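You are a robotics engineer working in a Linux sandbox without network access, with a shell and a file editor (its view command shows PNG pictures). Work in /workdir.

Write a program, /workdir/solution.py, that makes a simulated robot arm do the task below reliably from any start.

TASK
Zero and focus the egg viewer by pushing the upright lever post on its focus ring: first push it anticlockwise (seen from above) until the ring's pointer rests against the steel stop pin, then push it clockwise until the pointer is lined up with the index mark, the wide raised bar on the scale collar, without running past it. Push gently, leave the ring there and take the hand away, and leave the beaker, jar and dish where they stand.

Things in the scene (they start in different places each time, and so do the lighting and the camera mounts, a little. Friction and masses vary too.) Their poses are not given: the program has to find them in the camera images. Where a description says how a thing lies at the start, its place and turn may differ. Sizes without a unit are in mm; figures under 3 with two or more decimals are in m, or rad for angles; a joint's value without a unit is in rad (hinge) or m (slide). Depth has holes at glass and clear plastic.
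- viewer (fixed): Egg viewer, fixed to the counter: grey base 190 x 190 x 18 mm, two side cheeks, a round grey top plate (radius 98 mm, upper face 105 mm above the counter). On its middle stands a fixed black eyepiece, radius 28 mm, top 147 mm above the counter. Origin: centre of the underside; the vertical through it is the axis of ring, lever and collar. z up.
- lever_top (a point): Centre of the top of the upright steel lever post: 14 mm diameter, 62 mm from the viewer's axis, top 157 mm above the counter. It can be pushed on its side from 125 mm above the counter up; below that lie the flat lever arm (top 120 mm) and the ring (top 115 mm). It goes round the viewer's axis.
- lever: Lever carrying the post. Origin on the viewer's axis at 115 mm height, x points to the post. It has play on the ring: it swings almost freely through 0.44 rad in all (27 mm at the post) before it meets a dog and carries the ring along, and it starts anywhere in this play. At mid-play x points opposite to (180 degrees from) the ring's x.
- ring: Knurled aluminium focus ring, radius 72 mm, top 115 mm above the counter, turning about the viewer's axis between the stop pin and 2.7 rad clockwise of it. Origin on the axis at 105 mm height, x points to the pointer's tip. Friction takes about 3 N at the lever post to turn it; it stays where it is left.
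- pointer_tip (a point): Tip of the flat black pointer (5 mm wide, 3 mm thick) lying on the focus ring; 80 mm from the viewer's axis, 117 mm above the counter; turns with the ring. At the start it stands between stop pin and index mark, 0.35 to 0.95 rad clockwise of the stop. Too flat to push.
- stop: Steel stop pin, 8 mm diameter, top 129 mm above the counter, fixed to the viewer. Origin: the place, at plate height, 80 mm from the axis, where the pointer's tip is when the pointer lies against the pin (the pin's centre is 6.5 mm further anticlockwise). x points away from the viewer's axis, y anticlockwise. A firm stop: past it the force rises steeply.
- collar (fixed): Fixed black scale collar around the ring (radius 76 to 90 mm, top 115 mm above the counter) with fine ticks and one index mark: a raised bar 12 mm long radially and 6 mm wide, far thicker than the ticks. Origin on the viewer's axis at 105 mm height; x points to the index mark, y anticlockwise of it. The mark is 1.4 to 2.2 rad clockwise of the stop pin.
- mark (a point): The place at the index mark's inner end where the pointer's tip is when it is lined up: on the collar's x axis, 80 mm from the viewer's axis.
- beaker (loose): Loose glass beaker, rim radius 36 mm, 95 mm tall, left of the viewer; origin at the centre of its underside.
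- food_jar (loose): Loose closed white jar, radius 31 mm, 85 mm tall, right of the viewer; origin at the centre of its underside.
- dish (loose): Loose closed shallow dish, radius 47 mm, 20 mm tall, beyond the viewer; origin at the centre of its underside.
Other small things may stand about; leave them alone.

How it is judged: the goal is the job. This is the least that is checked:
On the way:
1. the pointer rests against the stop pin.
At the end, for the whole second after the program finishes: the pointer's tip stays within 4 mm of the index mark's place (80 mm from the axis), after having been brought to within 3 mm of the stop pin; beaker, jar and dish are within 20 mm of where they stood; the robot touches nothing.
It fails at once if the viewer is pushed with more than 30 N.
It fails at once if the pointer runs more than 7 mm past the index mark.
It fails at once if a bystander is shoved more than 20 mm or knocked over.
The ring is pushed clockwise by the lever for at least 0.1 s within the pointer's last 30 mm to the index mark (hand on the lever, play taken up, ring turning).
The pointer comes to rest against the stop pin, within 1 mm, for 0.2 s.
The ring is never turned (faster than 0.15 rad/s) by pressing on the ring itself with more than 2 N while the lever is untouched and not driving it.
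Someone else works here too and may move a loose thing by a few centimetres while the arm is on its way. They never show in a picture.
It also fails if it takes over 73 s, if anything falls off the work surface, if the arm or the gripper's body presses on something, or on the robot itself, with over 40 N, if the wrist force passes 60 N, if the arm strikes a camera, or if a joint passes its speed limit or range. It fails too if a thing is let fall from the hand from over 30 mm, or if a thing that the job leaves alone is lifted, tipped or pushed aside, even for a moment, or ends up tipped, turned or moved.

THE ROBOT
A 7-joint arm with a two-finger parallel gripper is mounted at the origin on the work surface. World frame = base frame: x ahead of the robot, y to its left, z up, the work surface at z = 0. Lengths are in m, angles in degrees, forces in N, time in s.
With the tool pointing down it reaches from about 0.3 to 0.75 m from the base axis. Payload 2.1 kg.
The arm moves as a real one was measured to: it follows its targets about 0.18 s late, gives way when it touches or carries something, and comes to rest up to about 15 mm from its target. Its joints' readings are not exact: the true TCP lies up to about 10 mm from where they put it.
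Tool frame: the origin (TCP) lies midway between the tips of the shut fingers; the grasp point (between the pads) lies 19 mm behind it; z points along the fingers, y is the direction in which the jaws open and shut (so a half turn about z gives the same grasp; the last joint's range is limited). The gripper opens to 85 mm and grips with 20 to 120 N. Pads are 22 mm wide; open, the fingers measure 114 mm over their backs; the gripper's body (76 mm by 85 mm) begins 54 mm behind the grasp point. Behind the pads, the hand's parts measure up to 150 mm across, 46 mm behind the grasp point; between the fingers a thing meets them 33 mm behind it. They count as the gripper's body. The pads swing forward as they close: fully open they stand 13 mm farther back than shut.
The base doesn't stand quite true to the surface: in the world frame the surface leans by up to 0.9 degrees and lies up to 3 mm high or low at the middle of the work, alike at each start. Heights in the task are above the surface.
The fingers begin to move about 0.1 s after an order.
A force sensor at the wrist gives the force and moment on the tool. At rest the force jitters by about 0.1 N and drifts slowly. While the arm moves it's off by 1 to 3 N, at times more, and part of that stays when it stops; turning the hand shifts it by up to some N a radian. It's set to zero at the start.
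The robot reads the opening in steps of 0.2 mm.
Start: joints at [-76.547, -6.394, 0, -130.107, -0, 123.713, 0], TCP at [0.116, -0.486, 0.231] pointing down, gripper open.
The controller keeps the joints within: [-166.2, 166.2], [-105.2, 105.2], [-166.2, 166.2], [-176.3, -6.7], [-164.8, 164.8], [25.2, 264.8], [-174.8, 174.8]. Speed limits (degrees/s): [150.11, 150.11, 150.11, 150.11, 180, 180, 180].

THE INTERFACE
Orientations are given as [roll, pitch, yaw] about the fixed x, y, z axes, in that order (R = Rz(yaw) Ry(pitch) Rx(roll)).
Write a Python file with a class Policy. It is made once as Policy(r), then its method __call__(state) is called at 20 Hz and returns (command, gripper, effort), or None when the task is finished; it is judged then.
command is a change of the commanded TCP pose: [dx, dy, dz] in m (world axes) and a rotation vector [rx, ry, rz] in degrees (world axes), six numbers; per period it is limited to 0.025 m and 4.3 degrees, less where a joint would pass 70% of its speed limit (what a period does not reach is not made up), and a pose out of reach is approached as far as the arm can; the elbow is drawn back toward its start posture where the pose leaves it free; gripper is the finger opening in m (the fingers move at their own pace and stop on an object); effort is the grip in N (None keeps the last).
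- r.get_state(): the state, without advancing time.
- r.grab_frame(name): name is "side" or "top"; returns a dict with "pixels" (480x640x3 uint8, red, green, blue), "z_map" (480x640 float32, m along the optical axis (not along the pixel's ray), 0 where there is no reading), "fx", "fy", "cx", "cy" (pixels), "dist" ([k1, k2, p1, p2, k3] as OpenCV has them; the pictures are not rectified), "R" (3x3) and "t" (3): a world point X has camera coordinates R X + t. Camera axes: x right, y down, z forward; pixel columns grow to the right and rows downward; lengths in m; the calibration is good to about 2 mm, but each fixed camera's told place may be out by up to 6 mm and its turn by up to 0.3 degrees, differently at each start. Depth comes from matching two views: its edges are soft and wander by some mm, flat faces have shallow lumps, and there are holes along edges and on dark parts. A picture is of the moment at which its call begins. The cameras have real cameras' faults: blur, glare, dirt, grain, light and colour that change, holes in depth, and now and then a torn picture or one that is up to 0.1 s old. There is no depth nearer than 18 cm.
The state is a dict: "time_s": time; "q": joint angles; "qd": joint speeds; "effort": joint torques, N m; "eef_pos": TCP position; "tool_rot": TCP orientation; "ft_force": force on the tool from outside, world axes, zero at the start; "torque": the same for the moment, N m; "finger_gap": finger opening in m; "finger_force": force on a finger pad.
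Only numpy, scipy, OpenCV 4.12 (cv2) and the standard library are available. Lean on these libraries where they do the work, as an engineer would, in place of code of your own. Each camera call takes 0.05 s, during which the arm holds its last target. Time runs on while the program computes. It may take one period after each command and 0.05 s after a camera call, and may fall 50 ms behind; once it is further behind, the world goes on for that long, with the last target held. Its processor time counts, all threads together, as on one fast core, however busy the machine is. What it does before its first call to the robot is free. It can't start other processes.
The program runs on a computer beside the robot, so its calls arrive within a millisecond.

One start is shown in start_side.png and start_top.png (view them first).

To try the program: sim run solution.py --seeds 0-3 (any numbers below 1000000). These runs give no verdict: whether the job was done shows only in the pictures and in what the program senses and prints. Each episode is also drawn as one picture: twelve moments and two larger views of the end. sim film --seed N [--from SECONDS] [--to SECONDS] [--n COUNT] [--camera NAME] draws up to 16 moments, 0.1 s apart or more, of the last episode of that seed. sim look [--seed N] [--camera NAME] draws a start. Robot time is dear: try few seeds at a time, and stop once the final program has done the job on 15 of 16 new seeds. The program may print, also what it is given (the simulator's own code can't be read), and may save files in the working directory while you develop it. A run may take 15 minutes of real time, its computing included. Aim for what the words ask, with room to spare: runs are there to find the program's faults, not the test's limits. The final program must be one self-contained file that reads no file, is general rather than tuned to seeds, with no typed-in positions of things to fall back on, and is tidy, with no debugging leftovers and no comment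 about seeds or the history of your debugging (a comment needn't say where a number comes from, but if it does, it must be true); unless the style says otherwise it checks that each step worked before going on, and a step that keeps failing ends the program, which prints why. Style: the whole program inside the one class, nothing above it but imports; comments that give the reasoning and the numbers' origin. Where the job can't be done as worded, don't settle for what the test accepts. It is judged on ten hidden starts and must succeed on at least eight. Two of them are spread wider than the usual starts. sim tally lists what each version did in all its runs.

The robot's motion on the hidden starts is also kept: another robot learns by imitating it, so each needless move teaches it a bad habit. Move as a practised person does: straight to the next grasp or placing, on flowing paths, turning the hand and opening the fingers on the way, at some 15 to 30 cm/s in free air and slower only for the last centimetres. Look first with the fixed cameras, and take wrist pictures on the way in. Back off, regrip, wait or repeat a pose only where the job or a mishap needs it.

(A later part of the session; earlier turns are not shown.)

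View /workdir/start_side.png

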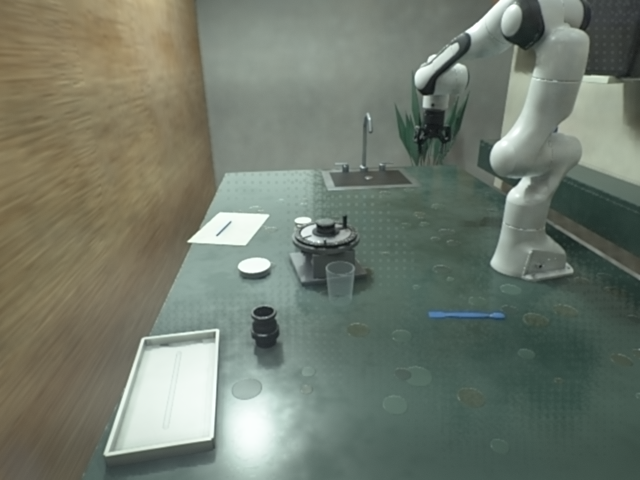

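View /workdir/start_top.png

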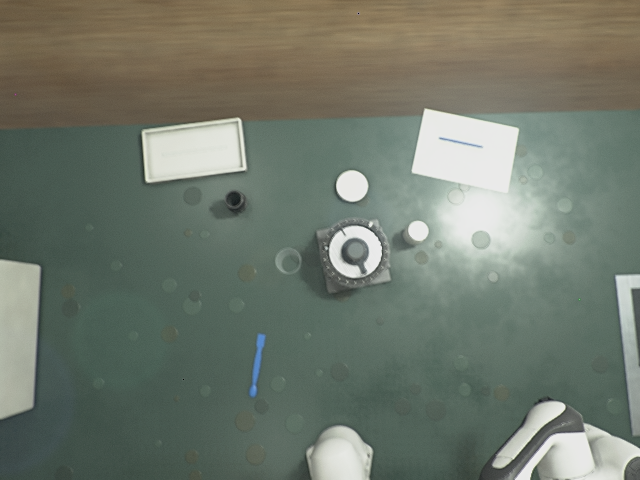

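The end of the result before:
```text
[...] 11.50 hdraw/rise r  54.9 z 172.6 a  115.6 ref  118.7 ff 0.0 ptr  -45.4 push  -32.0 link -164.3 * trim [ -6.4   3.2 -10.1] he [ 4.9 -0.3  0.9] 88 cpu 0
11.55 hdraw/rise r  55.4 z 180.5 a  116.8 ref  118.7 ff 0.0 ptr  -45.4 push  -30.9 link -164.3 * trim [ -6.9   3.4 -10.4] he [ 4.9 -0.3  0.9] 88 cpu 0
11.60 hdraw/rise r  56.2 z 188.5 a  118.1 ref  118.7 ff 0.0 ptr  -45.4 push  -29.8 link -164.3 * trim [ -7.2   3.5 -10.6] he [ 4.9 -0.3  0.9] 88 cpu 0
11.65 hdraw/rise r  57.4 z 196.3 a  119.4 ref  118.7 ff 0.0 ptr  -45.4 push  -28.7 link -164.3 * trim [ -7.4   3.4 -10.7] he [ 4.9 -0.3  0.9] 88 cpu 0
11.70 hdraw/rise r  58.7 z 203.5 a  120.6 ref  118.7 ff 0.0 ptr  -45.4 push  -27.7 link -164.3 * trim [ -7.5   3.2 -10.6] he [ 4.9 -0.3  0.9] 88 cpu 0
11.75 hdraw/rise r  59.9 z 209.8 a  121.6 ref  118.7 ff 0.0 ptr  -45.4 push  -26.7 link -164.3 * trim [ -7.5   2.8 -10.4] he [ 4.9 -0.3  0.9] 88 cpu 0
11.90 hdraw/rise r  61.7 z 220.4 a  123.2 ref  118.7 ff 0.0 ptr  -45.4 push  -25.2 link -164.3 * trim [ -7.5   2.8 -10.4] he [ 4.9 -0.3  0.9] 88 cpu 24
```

```bash
cd /workdir; tail -n +55 logs/1799217846_27397.log.txt | head -60
```

View /workdir/pics/film_14_1.png

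```text
 7.10 /stays_put r  61.0 z 137.4 a  290.0 ref  294.0 ff 3.6 ptr   88.7 push   88.6 link -196.0   trim [ 2.8 13.0  0.2] he [-6.4  6.6  2.0] 30 cpu 16
 7.20 sh_to_mark r  61.0 z 137.4 a  290.0 ref  292.8 ff 3.6 ptr   88.7 push  128.4 link -167.4   trim [3.2 5.6 0.1] he [-6.4  6.6  2.0] 30 cpu 16
 7.30 sh_to_mark r  61.0 z 137.4 a  290.0 ref  290.5 ff 3.5 ptr   88.7 push  128.4 link -167.4   trim [3.7 2.7 0.1] he [-6.4  6.6  2.0] 30 cpu 16
 7.40 sh_to_mark r  61.2 z 137.3 a  289.8 ref  287.1 ff 2.8 ptr   88.7 push  128.2 link -167.4   trim [4.3 1.4 0.1] he [-6.4  6.6  2.0] 30 cpu 20
 7.50 sh_to_mark r  61.3 z 137.2 a  289.7 ref  283.1 ff 1.9 ptr   88.7 push  128.1 link -167.4   trim [4.8 1.5 0.0] he [-6.4  6.6  2.0] 30 cpu 18
 7.60 sh_to_mark r  61.6 z 137.2 a  289.9 ref  279.1 ff 1.5 ptr   88.7 push  128.3 link -167.4   trim [ 5.3  0.7 -0.1] he [-6.4  6.6  2.0] 30 cpu 19
 7.70 sh_to_mark r  61.6 z 137.1 a  290.1 ref  275.1 ff 0.1 ptr   88.4 push  128.4 link -167.4   trim [ 5.6 -1.2 -0.3] he [-6.4  6.6  2.0] 30 cpu 18
 7.80 sh_to_mark r  59.3 z 136.2 a  289.2 ref  271.1 ff 0.0 ptr   88.7 push  127.3 link -167.4   trim [ 5.1 -3.8 -0.8] he [-6.4  6.6  2.0] 30 cpu 15
 7.90 sh_to_mark r  57.0 z 135.3 a  285.0 ref  267.0 ff 0.0 ptr   88.4 push  122.9 link -167.4   trim [ 4.2 -6.1 -1.8] he [-6.4  6.6  2.0] 30 cpu 14
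 8.00 sh_to_mark r  56.6 z 135.3 a  278.5 ref  263.0 ff 0.2 ptr   88.4 push  116.5 link -167.4   trim [ 3.3 -7.8 -2.7] he [-6.4  6.6  2.0] 30 cpu 14
 8.10 sh_to_mark r  57.6 z 136.3 a  272.0 ref  259.0 ff 0.2 ptr   88.4 push  110.2 link -167.4   trim [ 2.8 -9.0 -3.3] he [-6.4  6.6  2.0] 30 cpu 16
 8.20 sh_to_mark r  58.7 z 137.8 a  266.4 ref  255.0 ff 0.1 ptr   88.4 push  104.7 link -167.4   trim [ 2.5 -9.8 -3.4] he [-6.4  6.6  2.0] 30 cpu 16
 8.30 sh_to_mark r  58.7 z 138.7 a  261.6 ref  251.0 ff 0.1 ptr   88.4 push  100.0 link -167.4   trim [  2.2 -10.4  -3.3] he [-6.4  6.6  2.0] 30 cpu 14
 8.40 sh_to_mark r  57.9 z 138.6 a  257.2 ref  247.0 ff 0.2 ptr   88.7 push   95.6 link -167.4   trim [  1.8 -10.9  -3.3] he [-6.4  6.6  2.0] 31 cpu 17
 8.50 sh_to_mark r  57.0 z 138.5 a  255.4 ref  243.0 ff 1.5 ptr   87.9 push   90.2 link -170.7   trim [  1.0 -11.9  -3.4] he [-6.4  6.7  1.9] 32 cpu 16
 8.60 sh_to_mark r  56.1 z 138.4 a  253.3 ref  239.0 ff 1.6 ptr   85.6 push   84.6 link -174.0   trim [ -0.1 -13.3  -3.6] he [-6.5  6.7  1.8] 33 cpu 14
 8.70 sh_to_mark r  55.4 z 138.4 a  249.4 ref  235.0 ff 1.7 ptr   82.1 push   80.5 link -174.2   trim [ -1.4 -14.7  -3.8] he [-6.5  6.7  1.8] 34 cpu 16
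 8.80 sh_to_mark r  54.9 z 138.4 a  243.9 ref  231.0 ff 1.7 ptr   77.3 push   74.9 link -174.4   trim [ -2.6 -15.7  -4.0] he [-6.5  6.8  1.7] 35 cpu 15
 8.90 sh_to_mark r  54.4 z 138.5 a  237.6 ref  226.9 ff 1.6 ptr   71.2 push   68.6 link -174.7   trim [ -3.9 -16.2  -4.2] he [-6.6  6.8  1.7] 36 cpu 16
 9.00 sh_to_mark r  54.0 z 138.6 a  231.5 ref  222.9 ff 1.5 ptr   65.2 push   62.6 link -174.9   trim [ -5.3 -16.1  -4.4] he [-6.6  6.8  1.8] 37 cpu 16
 9.10 sh_to_mark r  54.4 z 138.9 a  226.6 ref  218.9 ff 1.5 ptr   59.8 push   57.5 link -175.1   trim [ -6.5 -15.9  -4.5] he [-6.6  6.8  1.9] 38 cpu 13
 9.20 sh_to_mark r  55.1 z 139.3 a  222.5 ref  214.9 ff 1.5 ptr   55.8 push   53.4 link -175.1   trim [ -7.6 -15.6  -4.5] he [-6.6  6.8  2.0] 39 cpu 15
 9.30 sh_to_mark r  55.4 z 139.5 a  218.6 ref  210.9 ff 1.5 ptr   52.0 push   49.5 link -175.1   trim [ -8.6 -15.4  -4.4] he [-6.6  6.7  2.1] 40 cpu 17
 9.40 sh_to_mark r  55.0 z 139.6 a  214.1 ref  206.9 ff 1.5 ptr   48.3 push   45.4 link -174.8   trim [ -9.7 -15.1  -4.3] he [-6.6  6.6  2.1] 41 cpu 14
 9.50 sh_to_mark r  54.9 z 139.5 a  209.5 ref  202.9 ff 1.5 ptr   44.0 push   41.1 link -174.6   trim [-10.8 -14.6  -4.2] he [-6.6  6.5  2.0] 42 cpu 13
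 9.60 sh_to_mark r  55.3 z 139.3 a  205.0 ref  198.9 ff 1.6 ptr   39.7 push   37.0 link -174.2   trim [-11.8 -14.0  -4.1] he [-6.5  6.2  2.0] 43 cpu 15
 9.70 sh_to_mark r  55.8 z 139.3 a  200.3 ref  194.9 ff 1.6 ptr   35.4 push   32.5 link -174.0   trim [-12.7 -13.2  -4.0] he [-6.4  6.0  2.1] 44 cpu 17
 9.80 sh_to_mark r  56.3 z 139.3 a  195.0 ref  190.8 ff 1.6 ptr   30.8 push   27.5 link -173.8   trim [-13.4 -12.2  -3.8] he [-6.4  5.9  2.2] 45 cpu 14
 9.90 sh_to_mark r  57.0 z 139.1 a  189.7 ref  186.8 ff 1.6 ptr   26.0 push   22.6 link -173.6   trim [-13.9 -10.8  -3.7] he [-6.4  5.7  2.2] 46 cpu 15
10.00 sh_to_mark r  58.0 z 138.8 a  185.5 ref  182.8 ff 1.5 ptr   21.7 push   18.6 link -173.2   trim [-14.1  -9.4  -3.5] he [-6.3  5.6  2.3] 47 cpu 14
10.10 sh_to_mark r  59.2 z 138.5 a  182.4 ref  178.8 ff 1.4 ptr   18.2 push   15.7 link -172.8   trim [-14.1  -8.3  -3.4] he [-6.3  5.5  2.4] 48 cpu 14
10.20 sh_to_mark r  60.0 z 138.3 a  179.7 ref  174.8 ff 1.4 ptr   15.7 push   13.4 link -172.3   trim [-13.9  -7.5  -3.2] he [-6.3  5.4  2.6] 49 cpu 18
10.30 sh_to_mark r  60.6 z 138.1 a  176.9 ref  170.8 ff 1.5 ptr   13.4 push   10.9 link -171.9   trim [-13.5  -7.1  -3.1] he [-6.2  5.3  2.7] 50 cpu 17
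10.40 sh_to_mark r  61.4 z 137.8 a  173.9 ref  166.9 ff 1.5 ptr   10.8 push    8.1 link -171.5   trim [-13.0  -6.9  -3.0] he [-6.2  5.3  2.8] 51 cpu 15
10.50 sh_to_mark r  62.4 z 137.6 a  170.7 ref  163.5 ff 1.4 ptr    7.9 push    5.4 link -171.0   trim [-12.2  -7.0  -2.9] he [-6.2  5.2  2.9] 52 cpu 16
10.60 sh_to_mark r  63.8 z 137.3 a  167.6 ref  160.5 ff 1.2 ptr    5.1 push    2.5 link -170.5   trim [-11.1  -7.3  -2.8] he [-6.1  5.1  3.0] 53 cpu 16
10.70 sh_to_mark r  65.6 z 137.0 a  164.9 ref  157.8 ff 1.2 ptr    2.5 push    0.0 link -170.2   trim [-9.6 -7.8 -2.7] he [-6.1  5.0  3.1] 54 cpu 14
10.80 sh_to_mark r  67.8 z 137.0 a  162.7 ref  155.5 ff 0.8 ptr    1.1 push   -1.8 link -169.7   trim [-7.5 -8.7 -2.4] he [-5.9  4.9  3.2] 55 cpu 16
10.90 sh_to_mark r  69.3 z 137.5 a  160.4 ref  153.4 ff 0.7 ptr    0.8 push   -3.7 link -169.2   trim [-5.2 -9.6 -1.9] he [-5.8  4.9  3.3] 56 cpu 14
11.00 sh_to_mark r  69.5 z 137.7 a  158.4 ref  151.5 ff 1.1 ptr    0.8 push   -4.5 link -168.0   trim [ -2.8 -10.7  -1.3] he [-5.7  4.9  3.3] 57 cpu 14
11.10 sh_to_mark r  68.4 z 137.4 a  157.4 ref  149.3 ff 3.2 ptr   -0.1 push   -3.3 link -166.0   trim [ -0.7 -12.0  -0.9] he [-5.6  4.9  3.3] 58 cpu 17
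11.20 sh_to_mark r  67.5 z 137.5 a  156.8 ref  146.9 ff 4.0 ptr   -0.7 push   -1.2 link -163.5   trim [  1.1 -13.7  -0.6] he [-5.4  4.9  3.4] 59 cpu 15
11.30 sh_to_mark r  66.8 z 137.4 a  155.5 ref  144.5 ff 4.5 ptr   -1.0 push   -2.1 link -163.1   trim [  2.7 -15.7  -0.3] he [-5.1  4.8  3.4] 60 cpu 15
11.40 sh_to_mark r  66.4 z 137.5 a  152.9 ref  142.6 ff 4.8 ptr   -2.1 push   -4.8 link -163.1   trim [  4.2 -17.6   0.0] he [-4.9  4.8  3.4] 61 cpu 16
11.50 sh_to_mark r  66.5 z 137.6 a  149.0 ref  141.3 ff 5.0 ptr   -5.2 push   -8.5 link -162.7   trim [  5.9 -19.0   0.3] he [-4.7  4.8  3.5] 62 cpu 14
11.60 sh_to_mark r  67.0 z 137.7 a  144.3 ref  140.5 ff 5.1 ptr   -9.5 push  -12.6 link -161.9   trim [  7.7 -19.5   0.8] he [-4.6  4.8  3.6] 63 cpu 14
11.70 sh_to_mark r  67.6 z 137.9 a  139.8 ref  139.8 ff 5.6 ptr  -13.8 push  -17.1 link -161.7   trim [ 9.7 -7.6  1.3] he [-4.6  4.8  3.7] 64 cpu 16
11.80 sh_to_mark r  67.9 z 138.0 a  136.8 ref  139.8 ff 6.3 ptr  -17.6 push  -19.9 link -161.3   trim [11.8 -2.6  1.8] he [-4.5  4.7  3.8] 65 cpu 17
11.90 sh_to_mark r  67.5 z 138.0 a  136.9 ref  139.8 ff 7.4 ptr  -19.0 push  -19.0 link -160.7   trim [13.7 -0.7  2.4] he [-4.5  4.6  3.8] 66 cpu 15
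12.00 hdraw/rise r  67.2 z 138.0 a  137.2 ref  142.8 ff 9.1 ptr  -19.0 push  -18.6 link -160.7   trim [15.6  0.1  2.8] he [-4.5  4.6  3.9] 67 cpu 16
12.05 hdraw/rise r  67.1 z 138.0 a  137.3 ref  142.8 ff 9.6 ptr  -19.0 push  -18.5 link -160.7 * trim [16.5  0.2  3.1] he [-4.5  4.6  3.9] 67 cpu 0
12.10 hdraw/rise r  67.0 z 138.0 a  137.4 ref  142.8 ff 9.8 ptr  -19.0 push  -18.4 link -160.7 * trim [17.4  0.2  3.3] he [-4.5  4.6  3.9] 67 cpu 0
12.15 hdraw/rise r  66.7 z 138.0 a  137.6 ref  142.8 ff 7.5 ptr  -19.0 push  -15.5 link -160.7 * trim [18.3  0.3  3.3] he [-4.5  4.6  3.9] 67 cpu 0
12.20 hdraw/rise r  65.5 z 137.5 a  139.0 ref  142.8 ff 6.2 ptr  -19.0 push  -10.5 link -160.7 * trim [19.2  0.3  3.0] he [-4.5  4.6  3.9] 67 cpu 0
12.25 hdraw/rise r  63.3 z 136.8 a  141.6 ref  142.8 ff 4.9 ptr  -19.0 push   -4.2 link -160.7 * trim [20.0  0.2  2.1] he [-4.5  4.6  3.9] 67 cpu 0
12.30 hdraw/rise r  61.0 z 136.0 a  145.5 ref  142.8 ff 7.5 ptr  -19.0 push    0.5 link -160.7 * trim [20.6 -0.1  0.6] he [-4.5  4.6  3.9] 67 cpu 0
12.35 hdraw/rise r  59.3 z 136.3 a  149.8 ref  142.8 ff 5.7 ptr  -19.0 push    4.8 link -160.7 * trim [21.1 -0.4 -1.6] he [-4.5  4.6  3.9] 67 cpu 0
12.40 hdraw/rise r  57.7 z 138.2 a  153.6 ref  142.8 ff 3.4 ptr  -19.0 push    8.4 link -160.7 * trim [21.5 -0.7 -4.3] he [-4.5  4.6  3.9] 67 cpu 0
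12.45 hdraw/rise r  54.7 z 143.2 a  155.4 ref  142.8 ff 0.4 ptr  -19.0 push    9.8 link -160.7 * trim [21.5 -2.2 -7.4] he [-4.5  4.6  3.9] 67 cpu 0
12.50 hdraw/rise r  48.1 z 153.6 a  154.8 ref  142.8 ff 0.2 ptr  -19.0 push    8.2 link -160.7 * trim [ 20.7  -3.4 -10.3] he [-4.5  4.6  3.9] 67 cpu 0
```

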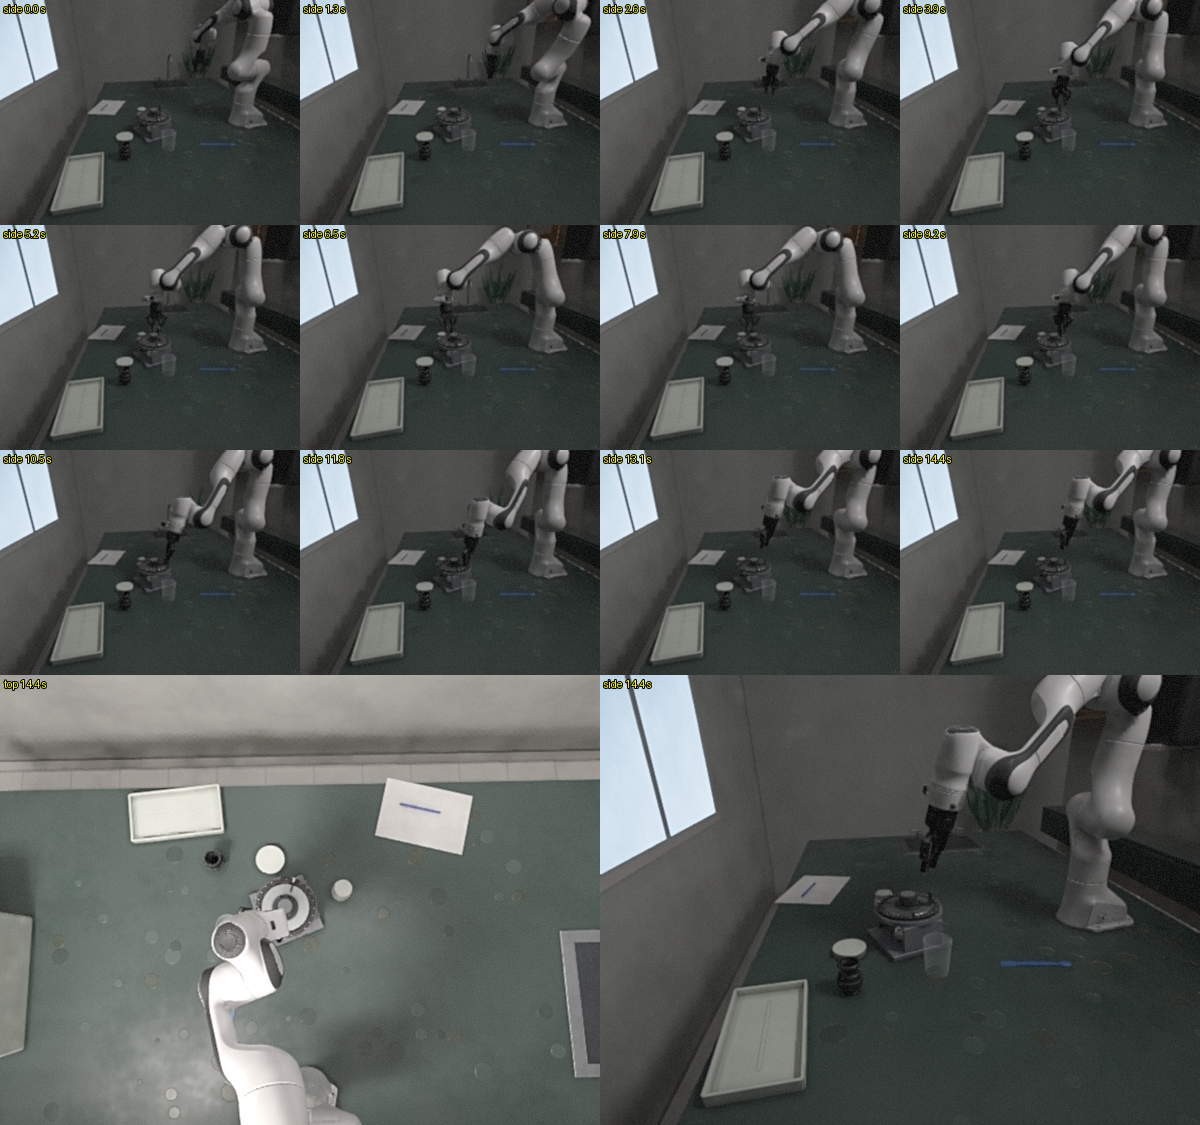

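```bash
cd /workdir; cat > kin.py <<'E'
import numpy as np
def fks(q):
    q=np.radians(q);T=np.eye(4);out=[]
    for (a,d,al),t in zip([(0,.333,0),(0,0,-1),(0,.316,1),(.0825,0,1),(-.0825,.384,-1),(0,0,1),(.088,0,1)],q):
        al*=np.pi/2;c,s,ca,sa=np.cos(t),np.sin(t),np.cos(al),np.sin(al)
        T=T@np.array([[c,-s,0,a],[s*ca,c*ca,-sa,-d*sa],[s*sa,c*sa,ca,d*ca],[0,0,0,1]]);out.append(T)
    return out
def jac(q,L=.2804):
    T=fks(q);p=T[-1][:3,3]+L*T[-1][:3,2]
    return np.array([np.r_[np.cross(t[:3,2],p-t[:3,3]),t[:3,2]] for t in T]).T
E
cat > cal.py <<'E'
import pickle,glob,sys,numpy as np
from kin import *
np.set_printoptions(precision=1,suppress=True,linewidth=220)
for f in sorted(glob.glob('logs/*.log')):
    L,I=pickle.load(open(f,'rb')); A=[];b=[]
    for l in L:
        if 'lev' not in l or not .9<l['finger_force']<2.5 or 'push_to' not in l['ph'] or l['time_s']-l['pointer_time']>.07: continue
        e=-(l['pointer']-l['lev']+np.pi+l['way']*.22)*-.062
        if abs(e)>.016: continue
        a=l['lev']; A.append([-np.sin(a),np.cos(a),l['way']]); b.append(e*1e3)
    A=np.array(A);b=np.array(b);x=np.linalg.lstsq(A,b,rcond=None)[0]
    H=np.array(I['hand_sightings'])*1e3
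    print(f,I['base']*1e3,'resid err xy,way',x,'rms %.1f'%np.std(A@x-b),'he first',H[3:12].mean(0),'last',H[-9:].mean(0),len(H))
E
python3 cal.py
cat > fr.py <<'E'
import pickle,glob,sys,numpy as np
from kin import *
from scipy.spatial.transform import Rotation as Rot
np.set_printoptions(precision=1,suppress=True,linewidth=220,floatmode='fixed')
L,I=pickle.load(open(sys.argv[1],'rb'))
for l in L[40::2]:
    R=Rot.from_euler('xyz',l['tool_rot'],degrees=True); a=l['angle']; p=l['eef_pos']+l['herr']-I['base']
    z=R.as_matrix()[:,2]; y=R.as_matrix()[:,1]
    print('%.2f r %.1f a %.0f'%(l['time_s'],np.hypot(*p[:2])*1e3,np.degrees(np.arctan2(p[1],p[0]))%360),'yaw %.0f lean %.1f roll %.1f'%(np.degrees(np.arctan2(-y[0],y[1]))%360,np.degrees(np.arccos(-z[2])),np.degrees(y[2])),l['q'],l['qd'],'trim %.1f'%(l['trim'][0]*1e3))
E
python3 fr.py logs/1799217846_27397.log
```

```text
logs/1799217843_27393.log [602.5 -27.    0.5] resid err xy,way [-4.4  3.1 -2.2] rms 1.0 he first [4.  0.9 0.3] last [ 4.9 -0.3  0.8] 88
logs/1799217846_27397.log [552.7  61.3   4.9] resid err xy,way [-6.2  3.4 -1.6] rms 1.4 he first [-5.5  5.7  1.7] last [-4.5  4.5  4. ] 67
logs/1799217851_27398.log [502.3  -2.   -3.8] resid err xy,way [-3.6  0.2 -1.1] rms 0.8 he first [ 0.7 -3.4 -1.2] last [ 1.2 -4.  -0.1] 94
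logs/1799217858_27396.log [596.5 -93.    0.5] resid err xy,way [-2.6  3.7 -2. ] rms 0.9 he first [ 3.1 -0.6  1.1] last [ 3.4 -1.5  2.3] 97
2.25 r 223.7 a 228 yaw 195 lean 11.2 roll -2.5 [ -28.1  -24.6   10.0 -153.8   17.8  135.9  -45.7] [ 30.1  19.5   4.9   9.3   5.9  15.5 -25.0] trim 2.4
2.35 r 197.0 a 228 yaw 200 lean 11.7 roll -2.0 [ -25.3  -22.4   10.5 -152.4   18.2  137.2  -48.2] [ 26.9  24.7   4.4  17.4   3.3  11.4 -23.1] trim 5.0
2.55 r 147.9 a 229 yaw 209 lean 12.4 roll -1.3 [ -20.8  -17.3   11.2 -148.3   18.5  138.7  -52.2] [ 17.2  23.6   2.9  19.8   0.1   4.7 -21.6] trim 8.7
2.75 r 108.4 a 226 yaw 217 lean 13.0 roll -0.8 [ -17.7  -13.0   11.9 -144.6   18.6  139.5  -56.0] [ 13.1  20.4   3.3  18.2  -0.1   3.6 -19.5] trim 11.3
2.95 r 76.7 a 227 yaw 223 lean 13.6 roll -0.2 [ -15.7   -8.8   12.3 -141.0   18.6  140.3  -59.4] [  8.0  21.0   0.6  15.9   0.0   5.1 -17.1] trim 11.6
3.15 r 58.9 a 230 yaw 226 lean 13.8 roll -0.1 [ -14.5   -5.1   12.3 -138.7   18.6  141.5  -62.1] [ 3.7 14.7 -0.2  6.6 -0.0  6.2 -9.8] trim 10.7
3.35 r 54.1 a 230 yaw 228 lean 13.7 roll -0.2 [ -14.0   -3.2   12.3 -138.2   18.6  142.6  -63.3] [ 0.7  5.3  0.0  0.1  0.1  4.2 -3.7] trim 8.8
3.55 r 54.2 a 231 yaw 228 lean 13.8 roll -0.2 [ -14.0   -2.4   12.2 -138.2   18.8  143.3  -64.0] [ 1.0  3.7 -2.0  0.0  2.2  3.7 -3.9] trim 6.2
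3.75 r 54.6 a 233 yaw 228 lean 14.0 roll -0.2 [ -13.7   -1.4   11.8 -138.4   19.3  144.4  -64.9] [ 2.1  6.5 -2.0 -2.5  3.4  8.7 -4.7] trim 3.3
3.95 r 55.8 a 231 yaw 228 lean 14.1 roll -0.4 [ -13.2   -0.0   11.4 -139.1   20.0  146.4  -65.8] [ 2.6  6.5 -1.6 -4.1  3.4  9.7 -4.3] trim 1.3
4.20 r 57.4 a 230 yaw 228 lean 14.0 roll -0.5 [ -12.7    1.1   11.1 -139.7   20.6  147.9  -66.6] [ 1.3  1.8 -1.8  0.0 -0.1  0.6 -6.3] trim 0.6
4.40 r 59.7 a 231 yaw 230 lean 14.0 roll 0.1 [ -12.6    1.2   10.6 -139.7   20.6  147.9  -69.3] [ -0.0   0.2  -2.9   0.8  -0.1  -2.3 -27.1] trim 0.8
4.60 r 62.1 a 234 yaw 236 lean 13.9 roll 0.6 [ -12.6    1.4    9.8 -138.5   20.6  146.1  -75.3] [  0.0   4.4  -4.1  11.6   0.0 -14.3 -35.7] trim 1.9
4.80 r 58.7 a 242 yaw 242 lean 14.2 roll 0.6 [ -12.6    3.1    9.1 -135.5   20.6  143.1  -82.1] [  0.1  11.5  -3.3  17.3   0.1 -14.5 -36.9] trim 1.5
5.00 r 56.1 a 250 yaw 249 lean 14.5 roll 0.2 [ -12.6    5.5    8.5 -132.2   20.6  140.2  -89.0] [ -1.0  10.9  -2.2  15.0   0.0 -17.6 -36.9] trim -0.2
5.20 r 55.9 a 253 yaw 256 lean 14.9 roll -0.4 [ -13.0    7.4    8.2 -129.2   20.2  136.8  -95.6] [ -2.4   9.8  -0.5  15.9  -5.5 -16.6 -33.4] trim -2.3
5.40 r 57.4 a 261 yaw 263 lean 14.8 roll -0.5 [ -13.4    9.7    8.1 -125.6   18.7  133.5 -101.5] [ -2.2  13.0   0.1  20.1  -8.5 -16.1 -30.6] trim -3.8
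5.60 r 59.6 a 272 yaw 270 lean 14.7 roll -0.6 [ -13.7   12.3    8.1 -121.5   17.0  130.5 -106.9] [ -0.1  12.8   0.0  20.0  -8.8 -15.0 -28.6] trim -4.0
5.80 r 61.1 a 280 yaw 276 lean 14.7 roll -0.6 [ -13.7   14.7    8.2 -117.8   15.4  127.6 -112.0] [  0.1  11.0   1.3  17.4  -8.2 -13.4 -26.3] trim -3.3
6.00 r 62.0 a 287 yaw 282 lean 14.6 roll -0.5 [ -13.7   16.6    8.5 -114.8   14.0  125.4 -116.1] [  0.0   7.6   1.4  11.8  -5.6  -8.1 -16.5] trim -2.0
6.20 r 62.5 a 291 yaw 285 lean 14.6 roll -0.4 [ -13.7   17.6    8.7 -113.1   13.2  124.3 -118.5] [ 0.1  3.2  0.9  4.9 -2.3 -3.4 -9.2] trim -0.4
6.40 r 62.1 a 291 yaw 287 lean 14.6 roll -0.4 [ -13.7   17.9    8.8 -112.6   12.8  123.7 -120.0] [-0.0  0.9  0.5  1.8 -2.0 -2.6 -7.7] trim 1.0
6.60 r 61.7 a 290 yaw 289 lean 14.5 roll -0.5 [ -13.6   18.1    8.9 -112.2   12.3  123.1 -121.3] [ 0.3  1.7  0.2  2.9 -2.6 -3.8 -6.6] trim 2.3
6.80 r 61.3 a 290 yaw 291 lean 14.5 roll -0.7 [ -13.5   18.5    8.9 -111.5   11.8  122.2 -122.5] [ 0.8  2.1  0.1  3.8 -3.0 -4.7 -6.2] trim 2.8
7.00 r 61.1 a 290 yaw 292 lean 14.6 roll -1.1 [ -13.4   18.9    8.9 -110.9   11.3  121.5 -123.2] [ 0.1  0.9  0.1  1.4 -0.6 -1.9 -1.7] trim 2.8
7.20 r 61.0 a 290 yaw 292 lean 14.7 roll -1.1 [ -13.4   18.9    8.9 -110.8   11.3  121.3 -123.4] [ 0.0  0.1 -0.0  0.1 -0.0 -0.1 -0.7] trim 3.2
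7.40 r 61.2 a 290 yaw 292 lean 14.7 roll -1.1 [ -13.4   18.9    8.9 -110.8   11.3  121.3 -123.4] [-0.0 -0.1 -0.3 -0.6  0.4  0.4  0.0] trim 4.3
7.60 r 61.6 a 290 yaw 290 lean 14.7 roll -1.1 [ -13.4   18.6    8.7 -111.4   11.9  122.0 -121.6] [-0.1 -4.8 -2.0 -8.3  8.2 10.8 22.4] trim 5.3
7.80 r 59.3 a 289 yaw 283 lean 15.0 roll -0.5 [ -13.4   17.1    8.4 -114.1   14.2  125.1 -116.8] [  1.3 -10.7  -1.9 -19.6  12.6  17.8  29.7] trim 5.1
8.00 r 56.6 a 279 yaw 275 lean 15.0 roll -0.5 [ -13.2   14.3    7.9 -118.8   16.3  128.5 -111.2] [  1.0 -16.5  -3.6 -24.6  10.7  16.8  30.8] trim 3.3
8.20 r 58.7 a 266 yaw 267 lean 14.9 roll -0.5 [ -12.9   11.0    7.3 -123.4   18.2  131.6 -105.3] [  2.1 -15.6  -2.4 -21.7   8.9  16.3  34.9] trim 2.5
8.40 r 57.9 a 257 yaw 259 lean 14.8 roll -0.4 [ -12.3    8.2    7.0 -127.6   19.6  135.1  -98.5] [  4.1 -12.2  -0.7 -19.8   7.1  18.7  38.6] trim 1.8
8.60 r 56.1 a 253 yaw 251 lean 14.7 roll 0.3 [ -11.4    6.2    7.0 -131.1   20.8  139.4  -91.2] [  4.2 -10.2  -0.1 -17.2   5.6  19.4  40.4] trim -0.1
8.80 r 54.9 a 244 yaw 243 lean 14.8 roll 0.5 [ -10.4    3.8    7.0 -134.8   21.7  143.0  -83.5] [  6.1 -12.7  -0.0 -19.4   4.3  17.8  43.4] trim -2.6
9.00 r 54.0 a 232 yaw 235 lean 14.8 roll 0.5 [  -9.0    1.4    7.0 -138.5   22.1  146.5  -75.0] [  6.7 -10.8   0.6 -17.0  -0.1  17.3  48.2] trim -5.3
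9.20 r 55.1 a 223 yaw 227 lean 15.1 roll 0.4 [  -8.1   -0.5    7.3 -141.6   22.1  149.8  -65.9] [  3.0  -8.8   3.2 -14.1   0.1  16.2  49.8] trim -7.6
9.40 r 55.0 a 214 yaw 218 lean 15.7 roll -0.0 [  -7.6   -2.0    8.3 -144.2   22.0  153.0  -56.3] [  2.0  -6.7   6.5 -11.9  -3.4  15.5  54.7] trim -9.7
9.60 r 55.3 a 205 yaw 210 lean 15.8 roll -0.2 [  -7.3   -3.3    9.8 -146.4   19.9  155.8  -45.0] [ -0.0  -5.4   8.4 -10.1 -15.0  12.9  63.7] trim -11.8
9.80 r 56.3 a 195 yaw 203 lean 15.7 roll -0.4 [  -7.3   -4.2   11.6 -148.1   16.3  158.0  -32.6] [ -0.9  -3.8   9.8  -7.1 -19.9   9.3  66.3] trim -13.4
10.00 r 58.0 a 186 yaw 195 lean 15.5 roll -0.6 [  -8.1   -4.8   13.9 -149.2   11.9  159.4  -19.9] [ -7.1  -2.0  13.3  -3.9 -23.4   4.1  66.2] trim -14.1
10.20 r 60.0 a 180 yaw 188 lean 15.2 roll -0.7 [  -9.7   -5.0   16.6 -149.6    6.9  159.8   -7.3] [ -9.9  -0.3  14.5  -0.3 -25.6  -0.1  65.7] trim -13.9
10.40 r 61.4 a 174 yaw 181 lean 15.0 roll -0.6 [ -11.6   -5.0   19.5 -149.6    1.6  159.8    5.3] [ -9.9   0.1  15.2   0.1 -26.5   0.2  65.8] trim -13.0
10.60 r 63.8 a 168 yaw 175 lean 15.2 roll -0.6 [ -13.4   -5.0   22.3 -149.6   -3.7  159.8   17.9] [ -8.7  -0.0  14.3   0.2 -26.5  -1.3  66.0] trim -11.1
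10.80 r 67.8 a 163 yaw 168 lean 15.1 roll -0.3 [ -14.6   -5.0   24.6 -149.2   -8.9  158.5   30.1] [ -2.2   0.3   8.1   4.4 -23.1 -11.5  57.9] trim -7.5
11.00 r 69.5 a 158 yaw 163 lean 14.8 roll 0.2 [ -14.7   -4.5   25.8 -147.8  -13.0  156.1   40.1] [ -0.1   5.0   3.1   8.8 -18.8 -12.4  44.9] trim -2.8
11.20 r 67.5 a 157 yaw 158 lean 14.4 roll 0.8 [ -14.6   -3.5   26.2 -146.0  -16.2  153.5   47.8] [  1.6   4.4   1.3   8.7 -12.7 -13.2  36.7] trim 1.1
11.40 r 66.4 a 153 yaw 153 lean 14.3 roll 1.3 [ -13.9   -2.3   26.3 -144.1  -18.6  151.0   55.0] [  5.8   6.9   0.0  11.0 -11.3 -13.1  38.6] trim 4.2
11.60 r 67.0 a 144 yaw 149 lean 14.1 roll 1.3 [ -12.6   -0.7   26.3 -141.8  -20.5  148.7   61.7] [ 6.2  8.0 -0.5 11.0 -6.3 -9.1 28.0] trim 7.7
11.80 r 67.9 a 137 yaw 146 lean 13.9 roll 0.9 [ -11.4    0.5   25.9 -140.1  -21.1  147.4   65.4] [ 5.1  2.5 -4.4  2.9  0.3 -1.0  9.0] trim 11.8
12.00 r 67.2 a 137 yaw 145 lean 13.9 roll 0.8 [ -10.6    0.6   25.0 -140.1  -21.1  147.4   66.1] [ 4.4  0.2 -4.5  0.0 -0.1 -0.2  0.7] trim 15.6
12.10 r 67.0 a 137 yaw 145 lean 13.9 roll 0.8 [ -10.2    0.6   24.5 -140.1  -21.1  147.4   66.2] [ 3.9 -0.3 -4.1 -0.2 -0.0 -0.3 -2.0] trim 17.4
12.20 r 65.5 a 139 yaw 146 lean 13.7 roll 1.0 [  -9.8    0.6   23.9 -140.1  -20.9  147.4   65.3] [  2.3   0.2  -9.1  -1.7   3.6  -0.3 -11.0] trim 19.2
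12.30 r 61.0 a 145 yaw 145 lean 13.3 roll 1.3 [  -9.7    0.5   22.8 -140.3  -20.2  147.2   63.9] [  1.1  -0.9 -11.3   0.0  11.2  -8.7 -16.1] trim 20.6
12.40 r 57.7 a 154 yaw 145 lean 12.6 roll 1.7 [  -9.5    0.0   21.7 -140.3  -18.8  146.3   62.0] [  3.0  -8.1 -10.7   0.9  17.0  -7.2 -22.6] trim 21.5
12.50 r 48.1 a 155 yaw 145 lean 13.1 roll 1.0 [  -9.1   -1.3   20.7 -139.5  -17.2  145.6   59.6] [  4.5 -18.2 -10.6  15.9  15.8 -12.6 -24.8] trim 20.7
12.60 r 36.5 a 149 yaw 146 lean 14.4 roll 0.2 [  -8.5   -3.4   19.8 -137.4  -15.5  143.2   57.5] [  9.0 -23.1  -5.3  22.2  16.1 -30.8 -15.6] trim 16.4
12.70 r 36.6 a 138 yaw 146 lean 15.2 roll -0.2 [  -7.4   -5.8   19.5 -135.8  -14.1  140.2   56.5] [ 13.0 -24.1  -1.6   9.4  12.7 -26.4  -4.9] trim 13.4
```

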